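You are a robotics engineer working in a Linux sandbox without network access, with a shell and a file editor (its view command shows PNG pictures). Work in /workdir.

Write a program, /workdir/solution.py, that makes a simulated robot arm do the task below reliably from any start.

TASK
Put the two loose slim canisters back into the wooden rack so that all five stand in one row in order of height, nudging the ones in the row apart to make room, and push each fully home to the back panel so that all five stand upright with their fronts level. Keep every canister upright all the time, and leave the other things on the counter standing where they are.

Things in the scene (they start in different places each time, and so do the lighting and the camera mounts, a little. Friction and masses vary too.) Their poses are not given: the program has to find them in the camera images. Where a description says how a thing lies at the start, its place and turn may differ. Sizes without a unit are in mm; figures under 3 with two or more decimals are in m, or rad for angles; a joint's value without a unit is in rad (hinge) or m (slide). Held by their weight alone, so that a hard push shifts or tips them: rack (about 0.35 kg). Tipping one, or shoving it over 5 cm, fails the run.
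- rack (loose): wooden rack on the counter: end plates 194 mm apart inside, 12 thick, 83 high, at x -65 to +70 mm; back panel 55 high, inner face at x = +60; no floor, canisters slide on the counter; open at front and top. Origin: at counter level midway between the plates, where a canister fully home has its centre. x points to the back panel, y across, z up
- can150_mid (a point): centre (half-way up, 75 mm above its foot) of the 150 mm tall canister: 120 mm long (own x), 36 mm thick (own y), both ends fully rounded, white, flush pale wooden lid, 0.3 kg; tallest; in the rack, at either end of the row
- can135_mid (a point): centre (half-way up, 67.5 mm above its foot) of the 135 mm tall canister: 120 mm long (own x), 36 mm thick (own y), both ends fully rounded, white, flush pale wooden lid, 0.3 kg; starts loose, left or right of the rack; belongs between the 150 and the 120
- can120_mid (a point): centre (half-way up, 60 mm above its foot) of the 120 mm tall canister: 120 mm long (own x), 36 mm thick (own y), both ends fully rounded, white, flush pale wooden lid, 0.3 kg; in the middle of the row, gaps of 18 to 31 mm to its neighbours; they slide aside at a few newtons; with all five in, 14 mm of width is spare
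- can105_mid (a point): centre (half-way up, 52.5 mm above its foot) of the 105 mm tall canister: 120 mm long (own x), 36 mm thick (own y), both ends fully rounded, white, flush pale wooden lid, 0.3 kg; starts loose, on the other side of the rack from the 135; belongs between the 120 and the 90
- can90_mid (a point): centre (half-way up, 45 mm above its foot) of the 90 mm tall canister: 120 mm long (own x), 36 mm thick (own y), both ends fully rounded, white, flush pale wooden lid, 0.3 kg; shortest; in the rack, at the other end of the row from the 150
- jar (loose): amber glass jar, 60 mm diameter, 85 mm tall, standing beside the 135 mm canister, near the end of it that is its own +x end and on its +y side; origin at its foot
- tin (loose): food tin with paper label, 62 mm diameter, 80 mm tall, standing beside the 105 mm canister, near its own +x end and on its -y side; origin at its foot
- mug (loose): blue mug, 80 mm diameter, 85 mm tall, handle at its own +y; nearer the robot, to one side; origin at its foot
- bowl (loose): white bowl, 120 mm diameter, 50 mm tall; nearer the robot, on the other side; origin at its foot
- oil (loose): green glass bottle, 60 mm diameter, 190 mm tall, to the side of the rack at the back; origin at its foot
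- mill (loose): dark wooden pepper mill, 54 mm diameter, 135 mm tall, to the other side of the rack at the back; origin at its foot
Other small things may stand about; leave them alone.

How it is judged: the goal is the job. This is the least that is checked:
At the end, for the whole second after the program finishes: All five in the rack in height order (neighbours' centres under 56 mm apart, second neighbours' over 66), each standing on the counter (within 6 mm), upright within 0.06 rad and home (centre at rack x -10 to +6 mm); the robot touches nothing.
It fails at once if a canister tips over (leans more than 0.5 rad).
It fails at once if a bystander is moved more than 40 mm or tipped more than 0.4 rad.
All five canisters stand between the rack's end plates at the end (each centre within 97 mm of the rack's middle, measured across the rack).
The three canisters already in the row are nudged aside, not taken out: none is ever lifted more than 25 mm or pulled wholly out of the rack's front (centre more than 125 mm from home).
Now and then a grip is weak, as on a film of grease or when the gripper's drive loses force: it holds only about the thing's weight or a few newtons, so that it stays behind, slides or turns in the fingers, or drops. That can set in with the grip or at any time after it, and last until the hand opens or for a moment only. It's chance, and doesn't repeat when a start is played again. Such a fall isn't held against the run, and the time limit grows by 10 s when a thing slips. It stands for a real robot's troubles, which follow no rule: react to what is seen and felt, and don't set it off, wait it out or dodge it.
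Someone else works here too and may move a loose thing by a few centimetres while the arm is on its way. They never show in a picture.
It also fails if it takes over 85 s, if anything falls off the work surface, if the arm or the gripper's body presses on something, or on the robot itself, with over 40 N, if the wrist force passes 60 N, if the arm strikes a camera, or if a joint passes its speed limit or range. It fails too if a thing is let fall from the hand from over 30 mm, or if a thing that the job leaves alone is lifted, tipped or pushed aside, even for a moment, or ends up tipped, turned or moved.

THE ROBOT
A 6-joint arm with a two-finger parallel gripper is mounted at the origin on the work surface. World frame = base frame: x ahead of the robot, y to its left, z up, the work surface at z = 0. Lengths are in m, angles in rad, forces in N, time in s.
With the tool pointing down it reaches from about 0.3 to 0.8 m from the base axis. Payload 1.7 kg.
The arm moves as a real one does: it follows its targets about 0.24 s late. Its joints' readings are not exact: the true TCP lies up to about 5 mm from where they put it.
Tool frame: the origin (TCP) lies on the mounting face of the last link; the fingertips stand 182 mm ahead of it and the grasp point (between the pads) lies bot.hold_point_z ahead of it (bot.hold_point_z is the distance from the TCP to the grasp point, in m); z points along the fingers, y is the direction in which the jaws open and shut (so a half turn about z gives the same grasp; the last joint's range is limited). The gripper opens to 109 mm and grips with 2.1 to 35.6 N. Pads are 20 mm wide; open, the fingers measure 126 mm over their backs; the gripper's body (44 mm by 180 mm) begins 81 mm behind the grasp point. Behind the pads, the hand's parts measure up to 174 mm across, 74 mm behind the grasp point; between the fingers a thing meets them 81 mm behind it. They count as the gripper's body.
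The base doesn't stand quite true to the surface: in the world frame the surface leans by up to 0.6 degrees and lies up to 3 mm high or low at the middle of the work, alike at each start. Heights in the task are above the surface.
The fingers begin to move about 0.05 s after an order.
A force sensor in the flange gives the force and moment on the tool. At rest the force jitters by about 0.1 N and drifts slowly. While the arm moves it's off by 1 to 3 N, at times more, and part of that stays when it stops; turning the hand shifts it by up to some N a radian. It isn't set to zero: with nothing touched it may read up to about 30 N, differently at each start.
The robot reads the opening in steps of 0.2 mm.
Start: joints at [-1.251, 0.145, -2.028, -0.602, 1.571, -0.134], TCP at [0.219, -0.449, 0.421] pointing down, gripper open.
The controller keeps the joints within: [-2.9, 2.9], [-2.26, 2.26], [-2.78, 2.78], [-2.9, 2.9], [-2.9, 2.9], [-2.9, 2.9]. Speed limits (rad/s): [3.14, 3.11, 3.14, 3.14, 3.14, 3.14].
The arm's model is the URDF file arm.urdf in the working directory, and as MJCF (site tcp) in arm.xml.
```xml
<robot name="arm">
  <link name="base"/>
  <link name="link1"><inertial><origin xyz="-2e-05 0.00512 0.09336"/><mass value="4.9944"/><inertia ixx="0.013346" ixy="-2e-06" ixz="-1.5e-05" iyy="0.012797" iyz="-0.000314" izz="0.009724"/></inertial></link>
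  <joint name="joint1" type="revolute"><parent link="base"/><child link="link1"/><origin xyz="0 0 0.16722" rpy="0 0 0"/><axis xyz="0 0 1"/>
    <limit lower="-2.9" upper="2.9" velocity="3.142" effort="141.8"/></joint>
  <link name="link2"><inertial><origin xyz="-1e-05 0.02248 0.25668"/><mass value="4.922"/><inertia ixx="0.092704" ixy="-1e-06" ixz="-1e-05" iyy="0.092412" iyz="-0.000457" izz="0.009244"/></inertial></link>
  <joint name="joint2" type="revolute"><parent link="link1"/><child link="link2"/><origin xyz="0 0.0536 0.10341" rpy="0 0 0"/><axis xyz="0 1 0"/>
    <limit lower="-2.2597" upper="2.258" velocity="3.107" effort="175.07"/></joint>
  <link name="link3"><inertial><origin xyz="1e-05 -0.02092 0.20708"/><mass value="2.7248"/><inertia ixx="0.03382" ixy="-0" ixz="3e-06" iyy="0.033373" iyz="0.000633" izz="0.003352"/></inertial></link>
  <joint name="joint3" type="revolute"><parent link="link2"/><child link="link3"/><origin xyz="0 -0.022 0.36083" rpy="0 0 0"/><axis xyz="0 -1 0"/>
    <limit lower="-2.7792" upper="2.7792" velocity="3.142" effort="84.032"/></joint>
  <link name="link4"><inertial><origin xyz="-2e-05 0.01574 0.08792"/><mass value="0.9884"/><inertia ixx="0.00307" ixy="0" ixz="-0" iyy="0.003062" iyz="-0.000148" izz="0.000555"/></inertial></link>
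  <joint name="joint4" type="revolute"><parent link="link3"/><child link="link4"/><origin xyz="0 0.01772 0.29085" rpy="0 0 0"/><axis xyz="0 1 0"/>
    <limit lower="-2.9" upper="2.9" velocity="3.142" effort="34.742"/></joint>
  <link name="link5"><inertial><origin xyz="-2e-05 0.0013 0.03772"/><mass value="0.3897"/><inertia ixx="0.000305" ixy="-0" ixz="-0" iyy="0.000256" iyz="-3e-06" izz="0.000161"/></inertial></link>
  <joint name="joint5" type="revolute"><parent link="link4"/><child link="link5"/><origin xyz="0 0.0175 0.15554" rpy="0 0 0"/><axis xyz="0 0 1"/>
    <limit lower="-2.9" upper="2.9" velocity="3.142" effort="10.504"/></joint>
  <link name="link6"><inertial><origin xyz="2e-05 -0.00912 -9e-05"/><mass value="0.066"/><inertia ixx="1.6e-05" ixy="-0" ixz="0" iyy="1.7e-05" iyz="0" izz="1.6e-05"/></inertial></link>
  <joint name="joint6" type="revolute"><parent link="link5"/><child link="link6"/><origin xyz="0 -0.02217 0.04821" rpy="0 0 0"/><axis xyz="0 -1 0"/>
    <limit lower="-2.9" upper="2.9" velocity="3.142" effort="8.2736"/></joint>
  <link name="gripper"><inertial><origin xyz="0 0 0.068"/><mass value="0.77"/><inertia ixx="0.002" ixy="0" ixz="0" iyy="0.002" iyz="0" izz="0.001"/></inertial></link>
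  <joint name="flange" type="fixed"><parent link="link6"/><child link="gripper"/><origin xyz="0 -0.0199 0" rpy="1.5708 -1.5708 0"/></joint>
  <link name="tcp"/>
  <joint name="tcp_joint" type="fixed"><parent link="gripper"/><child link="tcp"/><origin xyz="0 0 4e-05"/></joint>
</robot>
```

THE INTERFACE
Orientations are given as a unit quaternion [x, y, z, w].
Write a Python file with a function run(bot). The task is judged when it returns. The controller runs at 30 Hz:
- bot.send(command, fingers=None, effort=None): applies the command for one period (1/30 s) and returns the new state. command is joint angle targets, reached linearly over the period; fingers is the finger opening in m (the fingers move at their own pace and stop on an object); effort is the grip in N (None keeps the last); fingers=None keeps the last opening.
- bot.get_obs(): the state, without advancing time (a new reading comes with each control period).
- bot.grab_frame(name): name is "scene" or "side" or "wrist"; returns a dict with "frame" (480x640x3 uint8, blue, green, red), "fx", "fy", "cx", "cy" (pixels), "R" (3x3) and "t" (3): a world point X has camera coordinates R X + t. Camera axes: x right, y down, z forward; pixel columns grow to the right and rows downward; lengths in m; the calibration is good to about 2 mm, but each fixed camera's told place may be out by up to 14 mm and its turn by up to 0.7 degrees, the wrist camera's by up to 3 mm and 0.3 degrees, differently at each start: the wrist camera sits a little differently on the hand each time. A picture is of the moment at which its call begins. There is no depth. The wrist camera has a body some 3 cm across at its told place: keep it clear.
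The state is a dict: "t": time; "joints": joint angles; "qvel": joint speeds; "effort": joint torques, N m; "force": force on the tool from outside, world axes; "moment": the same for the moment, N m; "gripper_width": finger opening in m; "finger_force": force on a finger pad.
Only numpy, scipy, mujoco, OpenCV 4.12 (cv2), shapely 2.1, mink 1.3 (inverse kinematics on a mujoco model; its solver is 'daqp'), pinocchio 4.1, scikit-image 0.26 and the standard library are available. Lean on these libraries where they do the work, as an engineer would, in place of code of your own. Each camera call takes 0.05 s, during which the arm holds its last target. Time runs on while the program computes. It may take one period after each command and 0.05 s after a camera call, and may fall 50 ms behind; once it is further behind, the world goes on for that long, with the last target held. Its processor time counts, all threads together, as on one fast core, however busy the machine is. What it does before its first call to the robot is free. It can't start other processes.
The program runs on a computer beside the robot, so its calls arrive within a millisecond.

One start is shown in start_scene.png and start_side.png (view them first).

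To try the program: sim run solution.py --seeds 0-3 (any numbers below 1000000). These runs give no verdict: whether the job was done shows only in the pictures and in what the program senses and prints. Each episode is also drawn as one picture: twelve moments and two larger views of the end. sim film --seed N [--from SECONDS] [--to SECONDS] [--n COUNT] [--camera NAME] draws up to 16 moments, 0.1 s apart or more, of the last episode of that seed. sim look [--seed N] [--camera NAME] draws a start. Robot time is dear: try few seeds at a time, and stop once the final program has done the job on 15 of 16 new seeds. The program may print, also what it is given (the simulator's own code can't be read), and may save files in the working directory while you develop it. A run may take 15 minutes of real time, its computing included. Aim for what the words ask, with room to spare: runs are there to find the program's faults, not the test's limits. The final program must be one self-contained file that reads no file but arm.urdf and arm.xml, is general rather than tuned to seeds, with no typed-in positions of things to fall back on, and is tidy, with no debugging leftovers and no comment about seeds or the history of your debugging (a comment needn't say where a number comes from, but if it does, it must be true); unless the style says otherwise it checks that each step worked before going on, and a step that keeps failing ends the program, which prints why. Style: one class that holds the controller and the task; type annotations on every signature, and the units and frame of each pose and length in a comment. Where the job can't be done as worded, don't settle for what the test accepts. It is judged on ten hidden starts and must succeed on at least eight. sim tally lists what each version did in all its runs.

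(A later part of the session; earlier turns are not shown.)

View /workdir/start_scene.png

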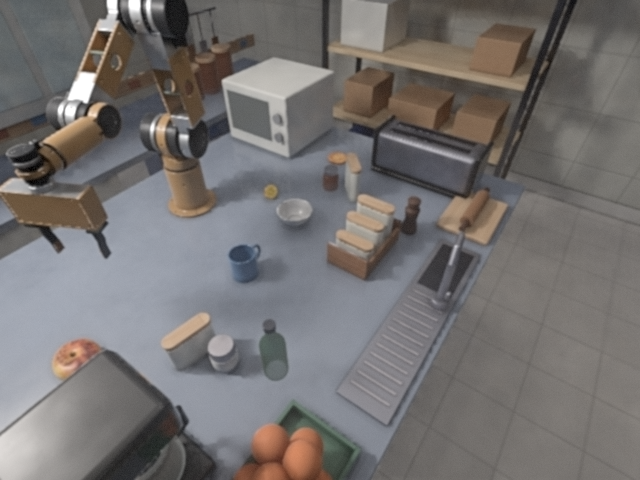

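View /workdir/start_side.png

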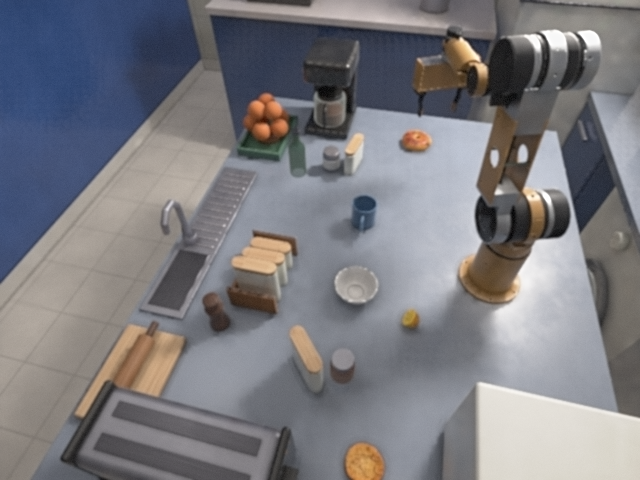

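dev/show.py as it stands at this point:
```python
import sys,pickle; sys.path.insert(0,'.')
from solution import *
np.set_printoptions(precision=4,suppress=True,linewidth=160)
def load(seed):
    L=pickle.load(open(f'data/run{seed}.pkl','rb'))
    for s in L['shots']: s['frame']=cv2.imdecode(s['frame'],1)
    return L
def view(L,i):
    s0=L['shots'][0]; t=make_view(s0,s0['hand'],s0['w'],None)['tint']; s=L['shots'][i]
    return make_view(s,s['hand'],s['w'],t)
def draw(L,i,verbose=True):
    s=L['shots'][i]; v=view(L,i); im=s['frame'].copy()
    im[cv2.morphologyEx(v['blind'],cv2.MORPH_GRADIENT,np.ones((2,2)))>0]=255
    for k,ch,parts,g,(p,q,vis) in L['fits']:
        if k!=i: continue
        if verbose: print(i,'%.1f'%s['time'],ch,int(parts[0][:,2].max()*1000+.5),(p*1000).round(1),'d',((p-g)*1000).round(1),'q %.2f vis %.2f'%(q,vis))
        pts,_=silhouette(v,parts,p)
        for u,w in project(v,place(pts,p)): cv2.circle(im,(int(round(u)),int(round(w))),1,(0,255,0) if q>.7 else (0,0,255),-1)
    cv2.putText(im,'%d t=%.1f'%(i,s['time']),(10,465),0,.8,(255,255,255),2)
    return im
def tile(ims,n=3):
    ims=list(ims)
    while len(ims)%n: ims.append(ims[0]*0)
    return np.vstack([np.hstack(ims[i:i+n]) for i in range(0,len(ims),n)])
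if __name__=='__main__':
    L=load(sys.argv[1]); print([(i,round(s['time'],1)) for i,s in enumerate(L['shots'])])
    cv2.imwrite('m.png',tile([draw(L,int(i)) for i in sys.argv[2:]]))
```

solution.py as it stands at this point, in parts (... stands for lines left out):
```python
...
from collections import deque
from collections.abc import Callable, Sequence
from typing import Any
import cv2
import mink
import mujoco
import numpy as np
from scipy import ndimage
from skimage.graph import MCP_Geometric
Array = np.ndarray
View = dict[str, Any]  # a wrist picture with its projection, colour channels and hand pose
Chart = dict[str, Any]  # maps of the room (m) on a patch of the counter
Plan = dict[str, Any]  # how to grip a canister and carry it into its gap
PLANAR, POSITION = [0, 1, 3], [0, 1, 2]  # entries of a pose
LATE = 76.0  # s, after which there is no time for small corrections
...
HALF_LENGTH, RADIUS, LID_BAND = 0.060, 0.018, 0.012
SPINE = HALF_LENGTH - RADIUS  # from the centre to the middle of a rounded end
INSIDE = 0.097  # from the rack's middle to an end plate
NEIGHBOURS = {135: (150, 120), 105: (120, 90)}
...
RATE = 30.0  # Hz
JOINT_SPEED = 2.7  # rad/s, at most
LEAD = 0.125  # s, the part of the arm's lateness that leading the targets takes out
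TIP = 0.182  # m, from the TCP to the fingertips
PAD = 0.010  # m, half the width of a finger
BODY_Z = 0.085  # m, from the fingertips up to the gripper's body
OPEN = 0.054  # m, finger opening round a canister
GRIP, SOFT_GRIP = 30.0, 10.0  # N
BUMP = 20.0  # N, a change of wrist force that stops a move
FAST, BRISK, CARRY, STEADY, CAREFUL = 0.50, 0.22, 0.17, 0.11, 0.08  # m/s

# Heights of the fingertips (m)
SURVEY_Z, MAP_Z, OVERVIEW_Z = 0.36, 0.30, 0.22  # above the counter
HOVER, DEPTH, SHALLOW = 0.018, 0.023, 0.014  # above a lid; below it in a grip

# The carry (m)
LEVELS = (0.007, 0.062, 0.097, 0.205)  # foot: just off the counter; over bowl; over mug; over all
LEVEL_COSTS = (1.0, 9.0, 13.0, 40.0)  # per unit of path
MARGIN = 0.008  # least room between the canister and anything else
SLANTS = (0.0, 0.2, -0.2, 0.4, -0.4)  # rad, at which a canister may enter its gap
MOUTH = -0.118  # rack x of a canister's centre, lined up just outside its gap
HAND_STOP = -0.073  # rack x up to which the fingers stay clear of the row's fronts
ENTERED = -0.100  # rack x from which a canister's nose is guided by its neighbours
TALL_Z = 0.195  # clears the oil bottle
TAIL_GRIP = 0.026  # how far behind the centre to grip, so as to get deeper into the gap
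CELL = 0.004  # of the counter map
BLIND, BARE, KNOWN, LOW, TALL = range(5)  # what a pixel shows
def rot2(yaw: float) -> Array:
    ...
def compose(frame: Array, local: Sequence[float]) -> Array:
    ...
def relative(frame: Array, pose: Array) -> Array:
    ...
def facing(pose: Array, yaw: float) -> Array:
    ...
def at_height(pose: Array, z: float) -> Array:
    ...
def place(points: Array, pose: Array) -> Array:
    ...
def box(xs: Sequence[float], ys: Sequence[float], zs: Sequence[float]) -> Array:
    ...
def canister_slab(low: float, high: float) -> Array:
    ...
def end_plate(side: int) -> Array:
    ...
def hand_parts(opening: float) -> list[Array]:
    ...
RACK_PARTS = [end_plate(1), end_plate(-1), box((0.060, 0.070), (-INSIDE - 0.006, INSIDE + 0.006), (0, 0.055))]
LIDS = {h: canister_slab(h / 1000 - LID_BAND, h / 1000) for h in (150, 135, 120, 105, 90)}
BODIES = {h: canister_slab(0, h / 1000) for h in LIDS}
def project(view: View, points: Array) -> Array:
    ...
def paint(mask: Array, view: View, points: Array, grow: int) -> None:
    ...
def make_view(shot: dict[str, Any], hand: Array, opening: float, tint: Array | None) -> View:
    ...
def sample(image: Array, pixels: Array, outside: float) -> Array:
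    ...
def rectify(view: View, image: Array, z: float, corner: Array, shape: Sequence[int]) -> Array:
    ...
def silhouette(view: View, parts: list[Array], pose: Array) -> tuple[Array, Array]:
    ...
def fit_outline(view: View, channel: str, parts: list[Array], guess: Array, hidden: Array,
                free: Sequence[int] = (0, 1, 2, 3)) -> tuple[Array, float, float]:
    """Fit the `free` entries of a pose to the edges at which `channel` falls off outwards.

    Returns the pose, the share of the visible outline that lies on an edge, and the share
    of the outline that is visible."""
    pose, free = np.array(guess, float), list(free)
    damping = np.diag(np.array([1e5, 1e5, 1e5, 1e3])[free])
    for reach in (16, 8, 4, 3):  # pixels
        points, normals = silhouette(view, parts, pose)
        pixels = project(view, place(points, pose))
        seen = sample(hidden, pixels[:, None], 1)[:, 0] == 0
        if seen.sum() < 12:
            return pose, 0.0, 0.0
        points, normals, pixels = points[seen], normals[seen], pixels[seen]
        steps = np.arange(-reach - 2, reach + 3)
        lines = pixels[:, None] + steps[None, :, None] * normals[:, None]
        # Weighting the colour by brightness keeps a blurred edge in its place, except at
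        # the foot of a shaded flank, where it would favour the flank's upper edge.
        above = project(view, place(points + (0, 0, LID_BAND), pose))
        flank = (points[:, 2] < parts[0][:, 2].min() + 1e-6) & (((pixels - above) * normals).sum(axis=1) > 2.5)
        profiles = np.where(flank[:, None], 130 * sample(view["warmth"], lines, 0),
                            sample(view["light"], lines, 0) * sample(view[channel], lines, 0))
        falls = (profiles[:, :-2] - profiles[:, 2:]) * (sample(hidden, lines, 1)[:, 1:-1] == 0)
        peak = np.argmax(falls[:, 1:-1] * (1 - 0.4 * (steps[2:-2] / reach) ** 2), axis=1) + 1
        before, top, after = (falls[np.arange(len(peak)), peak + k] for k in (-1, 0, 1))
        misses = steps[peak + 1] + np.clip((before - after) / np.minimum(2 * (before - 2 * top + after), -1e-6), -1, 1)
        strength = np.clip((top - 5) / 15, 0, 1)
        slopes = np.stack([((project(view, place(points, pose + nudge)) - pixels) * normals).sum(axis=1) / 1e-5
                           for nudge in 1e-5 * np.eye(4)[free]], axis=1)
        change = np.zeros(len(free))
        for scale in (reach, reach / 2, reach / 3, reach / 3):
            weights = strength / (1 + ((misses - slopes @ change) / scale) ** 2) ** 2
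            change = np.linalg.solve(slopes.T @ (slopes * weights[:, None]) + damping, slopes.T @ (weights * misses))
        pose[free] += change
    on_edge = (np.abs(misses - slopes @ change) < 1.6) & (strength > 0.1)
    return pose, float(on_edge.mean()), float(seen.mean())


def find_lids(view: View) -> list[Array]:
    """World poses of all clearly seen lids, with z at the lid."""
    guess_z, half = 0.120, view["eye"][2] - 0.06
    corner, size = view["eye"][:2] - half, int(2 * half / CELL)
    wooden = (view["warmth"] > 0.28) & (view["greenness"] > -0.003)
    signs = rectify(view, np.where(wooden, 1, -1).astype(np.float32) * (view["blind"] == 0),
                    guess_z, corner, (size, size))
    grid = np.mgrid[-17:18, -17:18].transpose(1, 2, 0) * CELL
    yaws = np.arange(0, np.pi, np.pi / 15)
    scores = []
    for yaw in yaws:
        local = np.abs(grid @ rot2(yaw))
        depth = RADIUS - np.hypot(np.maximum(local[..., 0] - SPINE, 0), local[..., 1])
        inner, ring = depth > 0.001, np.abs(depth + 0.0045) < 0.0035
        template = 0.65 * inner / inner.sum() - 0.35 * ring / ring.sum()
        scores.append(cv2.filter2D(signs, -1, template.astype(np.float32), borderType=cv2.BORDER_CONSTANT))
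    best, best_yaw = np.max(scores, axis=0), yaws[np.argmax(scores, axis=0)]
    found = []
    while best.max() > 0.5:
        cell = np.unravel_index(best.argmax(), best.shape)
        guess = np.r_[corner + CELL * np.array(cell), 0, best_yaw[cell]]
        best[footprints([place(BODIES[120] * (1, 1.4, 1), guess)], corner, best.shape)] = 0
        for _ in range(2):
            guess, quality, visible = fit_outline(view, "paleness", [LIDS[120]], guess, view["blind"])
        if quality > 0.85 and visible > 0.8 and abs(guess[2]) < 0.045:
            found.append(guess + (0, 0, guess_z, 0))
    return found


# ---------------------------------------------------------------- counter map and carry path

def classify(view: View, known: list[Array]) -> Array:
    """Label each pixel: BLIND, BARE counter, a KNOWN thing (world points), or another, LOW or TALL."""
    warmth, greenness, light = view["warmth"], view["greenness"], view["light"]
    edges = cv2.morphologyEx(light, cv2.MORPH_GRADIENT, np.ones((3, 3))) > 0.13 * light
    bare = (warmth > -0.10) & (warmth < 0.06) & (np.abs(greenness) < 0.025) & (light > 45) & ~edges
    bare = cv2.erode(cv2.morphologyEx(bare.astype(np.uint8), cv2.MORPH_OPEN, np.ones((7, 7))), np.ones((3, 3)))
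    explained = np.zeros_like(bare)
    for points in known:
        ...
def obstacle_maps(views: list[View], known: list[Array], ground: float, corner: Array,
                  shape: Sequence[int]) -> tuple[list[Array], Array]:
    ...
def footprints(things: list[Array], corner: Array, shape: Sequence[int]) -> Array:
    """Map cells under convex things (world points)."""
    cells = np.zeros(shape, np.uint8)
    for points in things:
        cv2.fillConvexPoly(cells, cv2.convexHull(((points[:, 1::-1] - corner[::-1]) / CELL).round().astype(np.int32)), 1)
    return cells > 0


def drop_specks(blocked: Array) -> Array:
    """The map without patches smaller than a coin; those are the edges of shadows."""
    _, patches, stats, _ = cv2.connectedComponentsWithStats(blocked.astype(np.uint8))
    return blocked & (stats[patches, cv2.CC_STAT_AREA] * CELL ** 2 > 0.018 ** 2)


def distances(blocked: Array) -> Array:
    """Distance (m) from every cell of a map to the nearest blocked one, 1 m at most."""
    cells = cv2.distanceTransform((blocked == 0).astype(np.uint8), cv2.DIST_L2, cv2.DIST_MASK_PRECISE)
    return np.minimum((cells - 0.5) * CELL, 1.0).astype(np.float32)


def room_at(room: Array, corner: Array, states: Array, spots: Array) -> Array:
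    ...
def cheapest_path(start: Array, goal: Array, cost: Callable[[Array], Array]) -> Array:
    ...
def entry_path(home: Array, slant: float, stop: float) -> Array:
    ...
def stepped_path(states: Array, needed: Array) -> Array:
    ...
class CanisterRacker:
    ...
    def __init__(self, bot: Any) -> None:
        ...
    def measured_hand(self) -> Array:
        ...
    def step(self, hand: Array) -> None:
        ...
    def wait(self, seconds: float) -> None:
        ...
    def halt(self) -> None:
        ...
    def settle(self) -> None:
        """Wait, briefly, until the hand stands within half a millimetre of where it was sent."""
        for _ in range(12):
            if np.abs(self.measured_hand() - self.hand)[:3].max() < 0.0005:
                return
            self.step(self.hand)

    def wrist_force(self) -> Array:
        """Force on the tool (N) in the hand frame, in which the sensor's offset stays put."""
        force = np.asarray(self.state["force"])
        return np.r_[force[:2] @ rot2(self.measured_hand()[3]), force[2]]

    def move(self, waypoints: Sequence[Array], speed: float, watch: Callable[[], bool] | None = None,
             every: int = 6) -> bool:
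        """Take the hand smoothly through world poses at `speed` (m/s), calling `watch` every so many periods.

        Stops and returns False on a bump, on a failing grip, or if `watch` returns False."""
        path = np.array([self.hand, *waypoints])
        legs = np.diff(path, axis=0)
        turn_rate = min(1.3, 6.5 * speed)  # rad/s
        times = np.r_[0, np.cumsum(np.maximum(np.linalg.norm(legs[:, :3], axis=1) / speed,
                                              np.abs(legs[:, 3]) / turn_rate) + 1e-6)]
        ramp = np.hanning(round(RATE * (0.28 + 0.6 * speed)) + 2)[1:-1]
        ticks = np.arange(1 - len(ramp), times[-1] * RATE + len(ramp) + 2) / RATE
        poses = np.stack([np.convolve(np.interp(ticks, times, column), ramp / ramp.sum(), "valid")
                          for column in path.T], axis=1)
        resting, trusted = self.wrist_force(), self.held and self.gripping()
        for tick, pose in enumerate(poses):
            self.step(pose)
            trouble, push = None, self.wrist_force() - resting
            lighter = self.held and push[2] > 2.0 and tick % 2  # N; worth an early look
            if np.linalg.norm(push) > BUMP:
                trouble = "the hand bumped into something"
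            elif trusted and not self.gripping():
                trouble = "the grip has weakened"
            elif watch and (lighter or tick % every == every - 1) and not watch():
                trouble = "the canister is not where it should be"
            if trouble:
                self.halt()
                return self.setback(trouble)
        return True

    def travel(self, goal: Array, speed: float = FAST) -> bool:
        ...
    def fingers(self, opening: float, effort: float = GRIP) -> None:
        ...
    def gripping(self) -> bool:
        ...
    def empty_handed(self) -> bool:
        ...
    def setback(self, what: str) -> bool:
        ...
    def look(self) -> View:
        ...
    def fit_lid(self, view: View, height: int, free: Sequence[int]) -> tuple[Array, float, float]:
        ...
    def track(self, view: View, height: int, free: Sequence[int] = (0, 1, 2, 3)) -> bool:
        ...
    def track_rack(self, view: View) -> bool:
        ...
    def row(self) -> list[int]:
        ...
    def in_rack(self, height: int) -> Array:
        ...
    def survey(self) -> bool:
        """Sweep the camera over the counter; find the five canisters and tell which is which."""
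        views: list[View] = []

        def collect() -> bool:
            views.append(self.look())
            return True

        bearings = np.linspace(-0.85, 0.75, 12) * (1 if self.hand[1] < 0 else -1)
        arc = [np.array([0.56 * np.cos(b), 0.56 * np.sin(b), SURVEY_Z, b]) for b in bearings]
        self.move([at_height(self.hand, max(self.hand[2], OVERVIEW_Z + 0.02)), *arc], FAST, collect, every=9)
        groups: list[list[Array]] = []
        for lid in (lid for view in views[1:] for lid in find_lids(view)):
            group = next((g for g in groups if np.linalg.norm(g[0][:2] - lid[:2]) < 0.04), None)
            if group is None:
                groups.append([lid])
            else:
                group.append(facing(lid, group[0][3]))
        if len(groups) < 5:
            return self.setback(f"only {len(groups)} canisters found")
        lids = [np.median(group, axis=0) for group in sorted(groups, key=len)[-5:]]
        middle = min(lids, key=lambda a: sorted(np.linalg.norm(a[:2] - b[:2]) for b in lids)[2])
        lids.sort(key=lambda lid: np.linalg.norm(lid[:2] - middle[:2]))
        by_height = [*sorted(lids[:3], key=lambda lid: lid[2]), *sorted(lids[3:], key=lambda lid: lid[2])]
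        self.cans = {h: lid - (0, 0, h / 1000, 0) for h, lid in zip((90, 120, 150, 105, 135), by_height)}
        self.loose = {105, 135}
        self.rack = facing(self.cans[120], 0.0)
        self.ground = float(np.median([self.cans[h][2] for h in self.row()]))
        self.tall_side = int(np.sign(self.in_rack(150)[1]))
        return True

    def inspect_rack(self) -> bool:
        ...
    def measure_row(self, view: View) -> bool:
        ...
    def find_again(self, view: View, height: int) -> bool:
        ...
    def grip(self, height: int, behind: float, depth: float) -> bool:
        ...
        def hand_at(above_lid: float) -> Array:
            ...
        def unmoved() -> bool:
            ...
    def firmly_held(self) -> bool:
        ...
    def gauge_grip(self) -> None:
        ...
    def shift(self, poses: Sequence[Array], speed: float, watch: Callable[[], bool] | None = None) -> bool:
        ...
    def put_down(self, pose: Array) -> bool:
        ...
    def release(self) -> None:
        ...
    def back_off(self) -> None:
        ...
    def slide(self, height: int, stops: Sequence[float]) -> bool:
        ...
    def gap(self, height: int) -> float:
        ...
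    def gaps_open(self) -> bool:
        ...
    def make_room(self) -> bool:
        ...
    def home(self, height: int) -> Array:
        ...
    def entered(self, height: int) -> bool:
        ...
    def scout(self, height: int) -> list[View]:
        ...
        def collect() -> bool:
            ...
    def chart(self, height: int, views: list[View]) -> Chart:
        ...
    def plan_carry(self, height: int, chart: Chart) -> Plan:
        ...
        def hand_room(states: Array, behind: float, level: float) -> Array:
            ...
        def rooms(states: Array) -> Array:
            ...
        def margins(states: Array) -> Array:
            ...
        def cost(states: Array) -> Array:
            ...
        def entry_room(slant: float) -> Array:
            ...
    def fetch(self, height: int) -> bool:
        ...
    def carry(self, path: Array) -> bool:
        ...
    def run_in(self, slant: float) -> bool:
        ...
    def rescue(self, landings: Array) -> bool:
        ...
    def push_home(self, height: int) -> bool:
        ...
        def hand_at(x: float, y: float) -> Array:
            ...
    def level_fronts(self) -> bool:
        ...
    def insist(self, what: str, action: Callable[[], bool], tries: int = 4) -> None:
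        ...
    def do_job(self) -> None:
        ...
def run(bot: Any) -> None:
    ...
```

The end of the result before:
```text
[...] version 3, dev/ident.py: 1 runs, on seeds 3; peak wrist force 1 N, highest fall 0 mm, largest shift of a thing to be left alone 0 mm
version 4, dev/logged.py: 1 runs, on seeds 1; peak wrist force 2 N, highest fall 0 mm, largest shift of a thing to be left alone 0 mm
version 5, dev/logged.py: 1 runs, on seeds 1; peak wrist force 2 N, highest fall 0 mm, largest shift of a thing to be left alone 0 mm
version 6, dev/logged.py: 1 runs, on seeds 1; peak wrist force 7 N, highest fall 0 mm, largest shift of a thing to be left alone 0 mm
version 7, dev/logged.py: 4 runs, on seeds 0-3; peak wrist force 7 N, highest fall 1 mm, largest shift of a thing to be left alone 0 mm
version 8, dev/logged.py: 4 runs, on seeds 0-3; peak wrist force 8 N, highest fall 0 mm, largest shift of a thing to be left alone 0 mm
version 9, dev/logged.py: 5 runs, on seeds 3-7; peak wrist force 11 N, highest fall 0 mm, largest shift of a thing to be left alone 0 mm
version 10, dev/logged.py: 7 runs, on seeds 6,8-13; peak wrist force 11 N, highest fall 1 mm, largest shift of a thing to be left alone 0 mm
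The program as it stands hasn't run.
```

```bash
cd /workdir && cat -n solution.py | sed -n 898,1000p; cat dev/last.txt | head -150
```

```text
   898	        if not self.move([hand_at(x - 0.012, y - SPINE * yaw)], STEADY):
   899	            return False
   900	        if x < -0.025:
   901	            if not self.move([hand_at(-0.012, y)], CAREFUL):
   902	                return False
   903	            self.settle()
   904	            self.cans[height] = compose(self.rack, (-0.012, y, 0, 0))
   905	            view = self.look()
   906	            if not self.track(view, height, PLANAR):
   907	                return self.setback(f"the {height} mm canister does not go in")
   908	            self.push_reach = relative(view["hand"], self.cans[height])[0]
   909	            _, y, _, yaw = self.in_rack(height)
   910	            y += SPINE * yaw
   911	        if not self.move([hand_at(0, y)], CAREFUL / 2):
   912	            return False
   913	        self.settle()
   914	        self.cans[height] = compose(self.rack, (0, y, 0, 0))
   915	        return self.move([hand_at(-0.010, y), at_height(hand_at(-0.010, y), over)], STEADY)
   916	
   917	    def level_fronts(self) -> bool:
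   918	        """Push whichever canisters still stand proud, then check the whole row."""
   919	        for height in self.row():
   920	            slack = 0.002 if self.state["t"] < LATE else 0.006
   921	            if self.in_rack(height)[0] < -slack and not self.push_home(height):
   922	                break
   923	        if not self.inspect_rack():
   924	            return False
   925	        xs, ys = np.transpose([self.in_rack(h)[:2] for h in self.row()])
   926	        if not np.all(np.diff(ys) * self.tall_side < 0):
   927	            raise RuntimeError("the row is out of order")
   928	        return xs.min() > -(0.0035 if self.state["t"] < LATE else 0.006) or self.setback("the fronts are not level")
   929	
   930	    # ------------------------------------------------------------ the job
   931	
   932	    def insist(self, what: str, action: Callable[[], bool], tries: int = 4) -> None:
   933	        """Try a step until it works; give up on the job if it keeps failing."""
   934	        for _ in range(tries):
   935	            if action():
   936	                print(f"{self.state['t']:.1f} s: done: {what}")
   937	                return
   938	            self.back_off()
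   939	        raise RuntimeError(f"could not {what} in {tries} tries")
   940	
   941	    def do_job(self) -> None:
   942	        self.insist("find the canisters", self.survey)
   943	        self.insist("make room in the row", self.make_room)
   944	        mouth = compose(self.rack, (MOUTH, 0, 0, 0))
   945	        for height in sorted(self.loose, key=lambda h: np.linalg.norm(self.cans[h][:2] - mouth[:2])):
   946	            self.insist(f"fetch the {height} mm canister", lambda: self.fetch(height))
   947	            self.insist(f"push the {height} mm canister home", lambda: self.push_home(height))
   948	        self.insist("level the fronts", self.level_fronts)
   949	
   950	
   951	def run(bot: Any) -> None:
   952	    cv2.setNumThreads(1)
   953	    try:
   954	        CanisterRacker(bot).do_job()
   955	    except RuntimeError as failure:
   956	        print(f"Stopped: {failure}")
seed 8: ran (36.46 s, 1.34 s of it while the program computed)
  peaks (forces smoothed over 0.04 s; joint_speed as a share of its limit): {'wrist_N': 4.48, 'joint_speed': 0.42}
  printed:
    tag 1547
    3.3 s: done: find the canisters
      5.3 rack [566.   11.5   4.3 115.5] 150:(-2.8 -62.2 0) 120:(-3.1 -0.7 -1) 90:(-0.7 58.9 2) skew 0.0 reach 70.0
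      17.1 rack [566.   11.5   3.2 115. ] 150:(-0.9 -77.7 -1) 120:(0.3 -0.4 -5) 90:(-2.3 77.7 -9) skew 1.1 reach 70.0
    17.1 s: done: make room in the row
      17.2 rack [566.1  11.5   3.2 115.2] 150:(-0.9 -77.7 -1) 120:(0.4 -0.3 -6) 90:(-2.2 77.7 -11) skew 1.1 reach 70.0
    19.6 s: the 135 mm canister is not to be seen
      21.9 rack [566.1  11.5   3.2 116.4] 150:(-1.1 -77.7 -3) 120:(0.1 -0.5 -8) 90:(-2.2 77.7 -13) skew 1.1 reach 70.0
    24.3 s: the 135 mm canister is not to be seen
      26.6 rack [566.1  11.5   3.2 115.4] 150:(-1.0 -77.7 -1) 120:(0.2 -0.5 -7) 90:(-2.3 77.7 -13) skew 1.1 reach 70.0
    29.0 s: the 135 mm canister is not to be seen
      31.3 rack [566.2  11.5   3.2 116.3] 150:(-1.1 -77.7 -2) 120:(0.2 -0.5 -8) 90:(-2.2 77.7 -13) skew 1.1 reach 70.0
    33.7 s: the 135 mm canister is not to be seen
    Stopped: could not fetch the 135 mm canister in 4 tries
    end 34.3
seed 9: ran (74.62 s, 2.32 s of it while the program computed)
  peaks (forces smoothed over 0.04 s; joint_speed as a share of its limit): {'wrist_N': 8.45, 'joint_speed': 0.37}
  printed:
    tag 32061
    3.3 s: done: find the canisters
      5.6 rack [595.6  31.6   1.4 114.5] 150:(-5.2 -60.4 -2) 120:(-4.8 -2.2 -4) 90:(-2.6 61.7 -0) skew 0.0 reach 70.0
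      17.4 rack [596.6  31.6   3.3 118. ] 150:(-3.2 -77.4 -3) 120:(-0.1 -0.1 -11) 90:(-2.9 77.9 -7) skew -0.8 reach 70.0
    17.4 s: done: make room in the row
      17.4 rack [596.6  31.6   3.3 118.2] 150:(-3.2 -77.4 -3) 120:(-0.2 -0.1 -12) 90:(-2.9 78.0 -7) skew -0.8 reach 70.0
      20.4 plan 0.14s 105 n 44 levels [0.007] raised 0 0.0 0.026 0.023
    31.2 s: done: fetch the 105 mm canister
    36.1 s: done: push the 105 mm canister home
      40.1 plan 0.13s 135 n 44 levels [0.007, 0.097] raised 6 0.0 0.0 0.023
    43.7 s: the grip has weakened
    45.8 s: the 135 mm canister had to be put down
      45.8 plan 0.16s 135 n 44 levels [0.007, 0.097] raised 6 0.0 0.0 0.023
    56.8 s: done: fetch the 135 mm canister
    62.5 s: done: push the 135 mm canister home
      71.5 rack [596.8  31.6   3.3 118.6] 150:(-0.8 -77.5 -9) 135:(-0.4 -40.9 -20) 120:(-0.4 0.2 -7) 105:(-0.1 37.3 -14) 90:(-0.2 78.2 -7) skew -0.8 reach 69.2
    71.5 s: done: level the fronts
    end 71.5
seed 10: ran (62.13 s, 1.87 s of it while the program computed)
  peaks (forces smoothed over 0.04 s; joint_speed as a share of its limit): {'wrist_N': 4.6, 'joint_speed': 0.61}
  printed:
    tag 21314
    3.3 s: done: find the canisters
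      5.7 rack [ 691.1  -58.7   -0.7 -161.9] 150:(-2.7 60.3 -3) 120:(-3.2 4.9 1) 90:(-2.8 -57.3 -1) skew 0.0 reach 70.0
      17.4 rack [ 690.9  -59.7    1.1 -159. ] 150:(0.2 78.9 -1) 120:(0.4 0.9 2) 90:(-3.0 -77.8 7) skew 2.3 reach 70.0
    17.4 s: done: make room in the row
      17.4 rack [ 690.9  -59.7    1.1 -158.9] 150:(0.2 79.0 -1) 120:(0.3 0.9 2) 90:(-3.1 -77.8 7) skew 2.3 reach 70.0
      MOVED 105 [8. 1. 5. 6.]
      20.2 plan 0.20s 105 n 36 levels [0.007] raised 0 0.0 0.026 0.023
    29.5 s: done: fetch the 105 mm canister
    34.5 s: done: push the 105 mm canister home
      38.4 plan 0.08s 135 n 45 levels [0.007] raised 0 0.0 0.026 0.023
    48.6 s: done: fetch the 135 mm canister
    53.9 s: done: push the 135 mm canister home
      59.4 rack [ 691.1  -59.8    1.1 -159.2] 150:(-0.0 79.0 -1) 135:(-0.4 40.4 3) 120:(0.2 0.5 -4) 105:(0.1 -38.1 -11) 90:(-1.0 -78.6 -2) skew 2.4 reach 67.9
    59.4 s: done: level the fronts
    end 59.4
seed 11: ran (9.36 s, 0.61 s of it while the program computed)
  peaks (forces smoothed over 0.04 s; joint_speed as a share of its limit): {'wrist_N': 1.38, 'joint_speed': 0.37}
  printed:
    tag 48506
    3.3 s: done: find the canisters
    5.7 s: the rack and its row are not to be made out
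      5.7 rack [ 569.2 -106.6    5.9 -201.8] 150:(0.5 48.0 -14) 120:(-0.8 -10.8 -10) 90:(-1.4 -74.2 -10) skew 0.0 reach 70.0
    6.3 s: the rack and its row are not to be made out
      6.3 rack [ 567.8 -104.1    5.9 -202.2] 150:(2.4 45.8 -13) 120:(1.2 -13.0 -11) 90:(0.5 -76.5 -10) skew 0.0 reach 70.0
    6.8 s: the rack and its row are not to be made out
      6.8 rack [ 566.3 -101.4    5.9 -202. ] 150:(1.4 43.4 -7) 120:(3.1 -15.3 -11) 90:(2.4 -78.8 -10) skew 0.0 reach 70.0
    7.4 s: the rack and its row are not to be made out
      7.4 rack [ 567.6  -99.4    5.9 -198.4] 150:(0.7 41.2 -12) 120:(2.1 -17.4 -14) 90:(1.3 -81.0 -13) skew 0.0 reach 70.0
    Stopped: could not make room in the row in 4 tries
    end 7.9
seed 12: ran (64.73 s, 2.07 s of it while the program computed)
  peaks (forces smoothed over 0.04 s; joint_speed as a share of its limit): {'wrist_N': 4.39, 'joint_speed': 0.52}
  printed:
    tag 26565
    3.3 s: only 4 canisters found
    7.0 s: done: find the canisters
      9.4 rack [ 699.7   89.6    1.  -150.6] 150:(-3.4 61.9 -0) 120:(-2.2 4.8 2) 90:(-4.7 -60.3 -2) skew 0.0 reach 70.0
      21.4 rack [ 699.2   89.     6.4 -151.3] 150:(-1.0 77.0 3) 120:(1.5 -0.3 6) 90:(-1.5 -78.2 0) skew 0.3 reach 70.0
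    21.4 s: done: make room in the row
      21.4 rack [ 699.2   89.     6.4 -151.3] 150:(-0.8 77.0 1) 120:(1.6 -0.3 5) 90:(-1.5 -78.1 0) skew 0.3 reach 70.0
      23.9 plan 0.07s 135 n 23 levels [0.007] raised 0 0.0 0.026 0.023
    32.0 s: done: fetch the 135 mm canister
    37.3 s: done: push the 135 mm canister home
      41.4 plan 0.14s 105 n 38 levels [0.007] raised 0 0.0 0.026 0.023
    52.2 s: done: fetch the 105 mm canister
    57.2 s: done: push the 105 mm canister home
      61.9 rack [ 699.2   89.     6.4 -150.6] 150:(0.4 76.9 -5) 135:(0.8 39.9 36) 120:(1.7 -0.8 1) 105:(0.4 -38.3 8) 90:(-0.7 -78.6 3) skew 0.4 reach 70.8
    61.9 s: done: level the fronts
    end 61.9
seed 13: ran (77.78 s, 2.26 s of it while the program computed)
  peaks (forces smoothed over 0.04 s; joint_speed as a share of its limit): {'wrist_N': 9.37, 'joint_speed': 0.37}
  printed:
    tag 16547
    2.9 s: the hand bumped into something
    2.9 s: only 4 canisters found
    7.1 s: done: find the canisters
      9.4 rack [ 656.4  -73.7    2.8 -113.5] 150:(-3.6 64.6 -0) 120:(-1.5 5.0 1) 90:(-4.1 -59.2 -3) skew 0.0 reach 70.0
      21.6 rack [ 656.4  -75.9    4.  -113.6] 150:(0.4 78.9 2) 120:(0.2 1.2 0) 90:(-3.8 -77.8 5) skew -1.2 reach 70.0
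    21.6 s: done: make room in the row
      21.6 rack [ 656.4  -75.9    4.  -113.7] 150:(0.4 78.9 2) 120:(0.1 1.2 1) 90:(-3.7 -77.8 6) skew -1.2 reach 70.0
      24.8 plan 0.07s 105 n 36 levels [0.007] raised 0 0.0 0.026 0.023
    32.4 s: the row has been moved
    34.8 s: the 105 mm canister had to be put down
      36.6 rack [ 656.5  -75.9    4.  -112.5] 150:(0.4 78.8 0) 120:(0.0 1.2 0) 90:(-4.4 -77.7 -0) skew -1.0 reach 70.0
      38.8 plan 0.03s 105 n 2 levels [0.007] raised 0 0.0 0.026 0.023
    45.5 s: done: fetch the 105 mm canister
    50.4 s: done: push the 105 mm canister home
      54.7 plan 0.10s 135 n 47 levels [0.007] raised 0 0.0 0.026 0.023
    64.5 s: done: fetch the 135 mm canister
    69.8 s: done: push the 135 mm canister home
      75.0 rack [ 656.8  -75.9    4.  -115.9] 150:(0.0 78.8 2) 135:(-0.4 40.5 -11) 120:(-0.1 0.6 -3) 105:(-0.2 -40.9 -26) 90:(-0.9 -80.0 -5) skew -1.2 reach 69.7
    75.0 s: done: level the fronts
    end 75.0
seed 8 drawn, picture: /workdir/pics/film_33_8.png
seed 9 drawn, picture: /workdir/pics/film_33_9.png
seed 10 drawn, picture: /workdir/pics/film_33_10.png
seed 11 drawn, picture: /workdir/pics/film_33_11.png
seed 12 drawn, picture: /workdir/pics/film_33_12.png
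seed 13 drawn, picture: /workdir/pics/film_33_13.png
6 run
```

```bash
cd /workdir && cat > /tmp/e1.py <<'EOF'
exec(open('dev/ed.py').read())
rep("SURVEY_Z, MAP_Z, OVERVIEW_Z = 0.36, 0.30, 0.22","SURVEY_Z, MAP_Z, OVERVIEW_Z = 0.41, 0.30, 0.22")
rep("BUMP = 20.0  # N, a change of wrist force that stops a move","BUMP = 15.0  # N, a sudden change of wrist force that stops a move")
# on-edge tolerance
rep("for reach in (16, 8, 4, 3):  # pixels","for reach in (16, 8, 4, 4):  # pixels")
rep("""    on_edge = (np.abs(misses - slopes @ change) < 1.6) & (strength > 0.1)
""","""    millimetre = np.linalg.norm(np.diff(project(view, place(points[:1] + [(0, 0, 0), (0.001, 0, 0)], pose)), axis=0))
    on_edge = (np.abs(misses - slopes @ change) < max(1.6, millimetre)) & (strength > 0.1)
""")
rep("if quality > 0.85 and visible > 0.8 and abs(guess[2]) < 0.045:","if quality > 0.85 and visible > 0.6 and abs(guess[2]) < 0.05:")
rep("""    return found


# ---------------------------------------------------------------- counter map""","""    return found


def triangulate(sightings: list[tuple[Array, Array]]) -> Array:
    \"\"\"World pose of a lid from (its pose, the camera's place) pairs, each least sure of the distance.\"\"\"
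    poses = np.array([facing(pose, sightings[0][0][3]) for pose, _ in sightings])
    rays = poses[:, :3] - [eye for _, eye in sightings]
    rays /= np.linalg.norm(rays, axis=1, keepdims=True)
    weights = np.eye(3) - 0.97 * rays[:, :, None] * rays[:, None]
    return np.r_[np.linalg.solve(weights.sum(axis=0), np.einsum("nij,nj->i", weights, poses[:, :3])), np.median(poses[:, 3])]


# ---------------------------------------------------------------- counter map""")
between("def drop_specks","def distances",'''def drop_specks(blocked: Array) -> Array:
    """The map without patches nowhere as wide as a coin; those are the edges of shadows."""
    cores = cv2.morphologyEx(blocked.astype(np.uint8), cv2.MORPH_ERODE, np.ones((5, 5)))
    _, patches = cv2.connectedComponents(blocked.astype(np.uint8))
    return np.isin(patches, patches[cores > 0])


''')
between("    def wrist_force","    def move","")
rep("""        resting, trusted = self.wrist_force(), self.held and self.gripping()
""","""        usual, trusted = np.array(self.state["force"]), self.held and self.gripping()
""")
rep("""            trouble, push = None, self.wrist_force() - resting
""","""            trouble, push = None, self.state["force"] - usual
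            usual += 0.08 * push  # follows the sensor's offset, which wanders as the hand turns
""")
between("        bearings = np.linspace(-0.85","        middle = min(lids",'''        bearings = np.linspace(-0.85, 0.75, 12) * (1 if self.hand[1] < 0 else -1)
        radii = 0.60 - 0.055 * bearings ** 2
        arc = [np.array([r * np.cos(b), r * np.sin(b), SURVEY_Z, b]) for r, b in zip(radii, bearings)]
        self.move([at_height(self.hand, max(self.hand[2], OVERVIEW_Z + 0.02)), *arc], FAST, collect, every=8)
        groups: list[list[tuple[Array, Array]]] = []
        for lid, eye in ((lid, view["eye"]) for view in views[1:] for lid in find_lids(view)):
            group = min(groups, key=lambda g: np.linalg.norm(g[-1][0][:2] - lid[:2]), default=None)
            if group is None or np.linalg.norm(group[-1][0][:2] - lid[:2]) > 0.03:
                groups.append(group := [])
            group.append((lid, eye))
        if len(groups) < 5:
            return self.setback(f"only {len(groups)} canisters found")
        lids = [triangulate(group) for group in sorted(groups, key=len)[-5:]]
''')
rep("""        self.tall_side = int(np.sign(self.in_rack(150)[1]))
""","""        self.cans = {h: at_height(pose, self.ground) for h, pose in self.cans.items()}
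        self.tall_side = int(np.sign(self.in_rack(150)[1]))
""")
save()
EOF
python /tmp/e1.py; cat > dev/surv.py <<'EOF'
import sys; sys.path.insert(0,'dev')
from show import *
for seed in sys.argv[1:]:
    L=load(seed); idx=[i for i,s in enumerate(L['shots']) if s['time']<float(3.6)]
    groups=[]
    for i in idx[1:]:
        v=view(L,i)
        for lid in find_lids(v):
            g=min(groups,key=lambda g:np.linalg.norm(g[-1][0][:2]-lid[:2]),default=None)
            if g is None or np.linalg.norm(g[-1][0][:2]-lid[:2])>0.03: groups.append(g:=[])
            g.append((lid,v['eye']))
    print(seed,len(idx))
    for g in groups: print('  ',(triangulate(g)*1000).round(0),[int(p[2]*1000) for p,_ in g])
EOF
python dev/surv.py 6 8 9 10 11 12 13
```

```text
6 9
   [ 500. -273.  141. 1344.] [133, 136, 135, 131, 131]
   [604. -42. 125. -60.] [111, 118, 123]
   [600. -97. 156. -60.] [150, 156, 154]
   [610.  21.  96. -65.] [92, 93, 96, 94]
   [ 561.  376.  109. 1569.] [103, 107, 103]
   [606.  89.  95. -62.] [95]
8 9
   [ 330. -291.  139. 2734.] [132, 122]
   [558.  70.  96. 115.] [91, 94, 90, 97, 100]
   [563.  11. 126. 115.] [120, 124, 126, 129, 129]
   [ 466.  332.  108. 2575.] [100, 98, 105, 102]
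   [570. -51. 154. 118.] [156, 151]
9 9
   [ 507. -312.  108.  504.] [90, 99, 106, 101, 104]
   [587.  94.  95. 110.] [92, 92, 92, 92, 92]
   [599. -26. 154. 113.] [150, 153, 149]
   [593.  31. 124. 113.] [119, 128, 122, 120]
   [573. 350. 140. 753.] [135, 137, 136]
10 9
   [ 480. -365.  139.   92.] [134, 132, 132, 134]
   [ 680. -116.   93. 2981.] [90, 93, 92]
   [ 690.  -55.  122. 2979.] [119, 114, 117]
   [ 698.   -1.  153. 2979.] [149, 157, 148]
   [ 494.  256.  106. 1749.] [95, 96, 97, 102, 102]
11 9
   [ 411. -480.  110. 1237.] [109, 102]
   [ 554. -175.   91. 2927.] [92, 89]
   [ 429.  271.  139. 1418.] [124, 130, 135, 136]
12 9
   [ 430. -282.  110. 1656.] [106, 103, 85, 104, 105]
   [ 687.   30.   96. 2991.] [91, 102, 95]
   [ 699.   93.  124. 2990.] [121, 120, 119]
   [ 706.  148.  157. 2991.] [151, 159]
   [ 465.  355.  136. 2153.] [122, 135, 133, 133]
13 7
   [ 524. -427.  111.  394.] [106, 107, 108, 110]
   [ 647. -134.   95. 3027.] [101, 94, 98, 97, 93]
   [ 656.  -71.  123. 3026.] [120, 119, 119]
   [ 661.  -11.  154. 3028.] [149, 154, 152]
```

```bash
cd /workdir && python dev/show.py 11 2 3 4 5 9 10
```

View /workdir/m.png

```text
[(0, 0.3), (1, 0.7), (2, 1.0), (3, 1.4), (4, 1.7), (5, 2.0), (6, 2.4), (7, 2.8), (8, 3.1), (9, 5.7), (10, 6.3), (11, 6.8), (12, 7.4)]
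9 5.7 paleness 150 [ 579.3  -59.7    5.9 -217.2] d [-1.7 -7.3  0.   2.9] q 0.85 vis 0.95
9 5.7 paleness 120 [ 567.7 -119.4    5.9 -217.5] d [ -2.8  -9.6   0.  -12.5] q 0.63 vis 0.88
9 5.7 paleness 90 [ 552.9 -179.1    5.9 -212.5] d [-0.4 -3.9  0.   1.4] q 1.00 vis 0.54
9 5.7 paleness 120 [ 552.1 -178.9  -26.6 2925.1] d [ -9.3   2.3 -26.6  -7.1] q 1.00 vis 1.00
9 5.7 paleness 120 [ 552.2 -178.9  -26.5 2925. ] d [ 0.  -0.   0.1 -0.1] q 1.00 vis 1.00
9 5.7 paleness 120 [ 566.3 -117.1   -0.8 2929.3] d [ 0.8  0.2 -0.8 -2.9] q 0.93 vis 1.00
9 5.7 paleness 120 [ 566.2 -117.1   -0.9 2929.6] d [-0.   0.  -0.   0.3] q 0.93 vis 1.00
9 5.7 paleness 120 [ 577.9  -56.6   30.4 2927.5] d [  8.4 -19.3  30.4  -4.7] q 0.99 vis 1.00
9 5.7 paleness 120 [ 577.9  -56.6   30.4 2927.6] d [-0.   0.  -0.   0.1] q 0.99 vis 1.00
9 5.7 paleness 150 [ 579.3  -59.7    5.9 -215.9] d [ 1.4 -3.1  0.  -1.9] q 0.88 vis 0.92
9 5.7 paleness 120 [ 567.7 -119.4    5.9 -216.1] d [ 1.5 -2.3  0.  -4.2] q 0.62 vis 0.81
9 5.7 paleness 90 [ 552.9 -179.1    5.9 -211.5] d [ 0.7 -0.1  0.   5.1] q 1.00 vis 0.49
10 6.3 paleness 150 [ 579.3  -59.2    5.9 -213.2] d [0.  0.5 0.  2.7] q 0.81 vis 0.61
10 6.3 paleness 120 [ 567.8 -119.4    5.9 -216.4] d [ 1.6 -2.3  0.  -4.5] q 0.61 vis 0.81
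10 6.3 paleness 90 [ 552.9 -179.1    5.9 -212.9] d [ 0.  -0.   0.  -1.3] q 1.00 vis 0.50
10 6.3 paleness 120 [ 552.2 -179.   -26.4 2925.3] d [ -5.5   1.6 -26.4  -6.9] q 1.00 vis 1.00
10 6.3 paleness 120 [ 552.2 -179.   -26.3 2925. ] d [ 0.  -0.   0.1 -0.3] q 1.00 vis 1.00
10 6.3 paleness 120 [ 566.3 -117.    -1.1 2928.5] d [ 0.7 -0.4 -1.1 -3.6] q 0.95 vis 1.00
10 6.3 paleness 120 [ 566.3 -117.    -1.1 2928.9] d [-0.  -0.  -0.   0.3] q 0.95 vis 1.00
10 6.3 paleness 120 [ 577.9  -56.5   30.2 2928.3] d [  8.2 -19.9  30.2  -3.9] q 0.98 vis 1.00
10 6.3 paleness 120 [ 577.9  -56.6   30.3 2928. ] d [ 0.  -0.1  0.1 -0.3] q 0.98 vis 1.00
10 6.3 paleness 150 [ 579.3  -59.7    5.9 -215.4] d [ 1.4 -3.1  0.  -1.8] q 0.85 vis 0.95
10 6.3 paleness 120 [ 567.8 -119.4    5.9 -216.7] d [ 1.5 -2.4  0.  -4. ] q 0.60 vis 0.85
10 6.3 paleness 90 [ 552.9 -179.1    5.9 -212. ] d [ 0.7 -0.1  0.   4.6] q 1.00 vis 0.47
```

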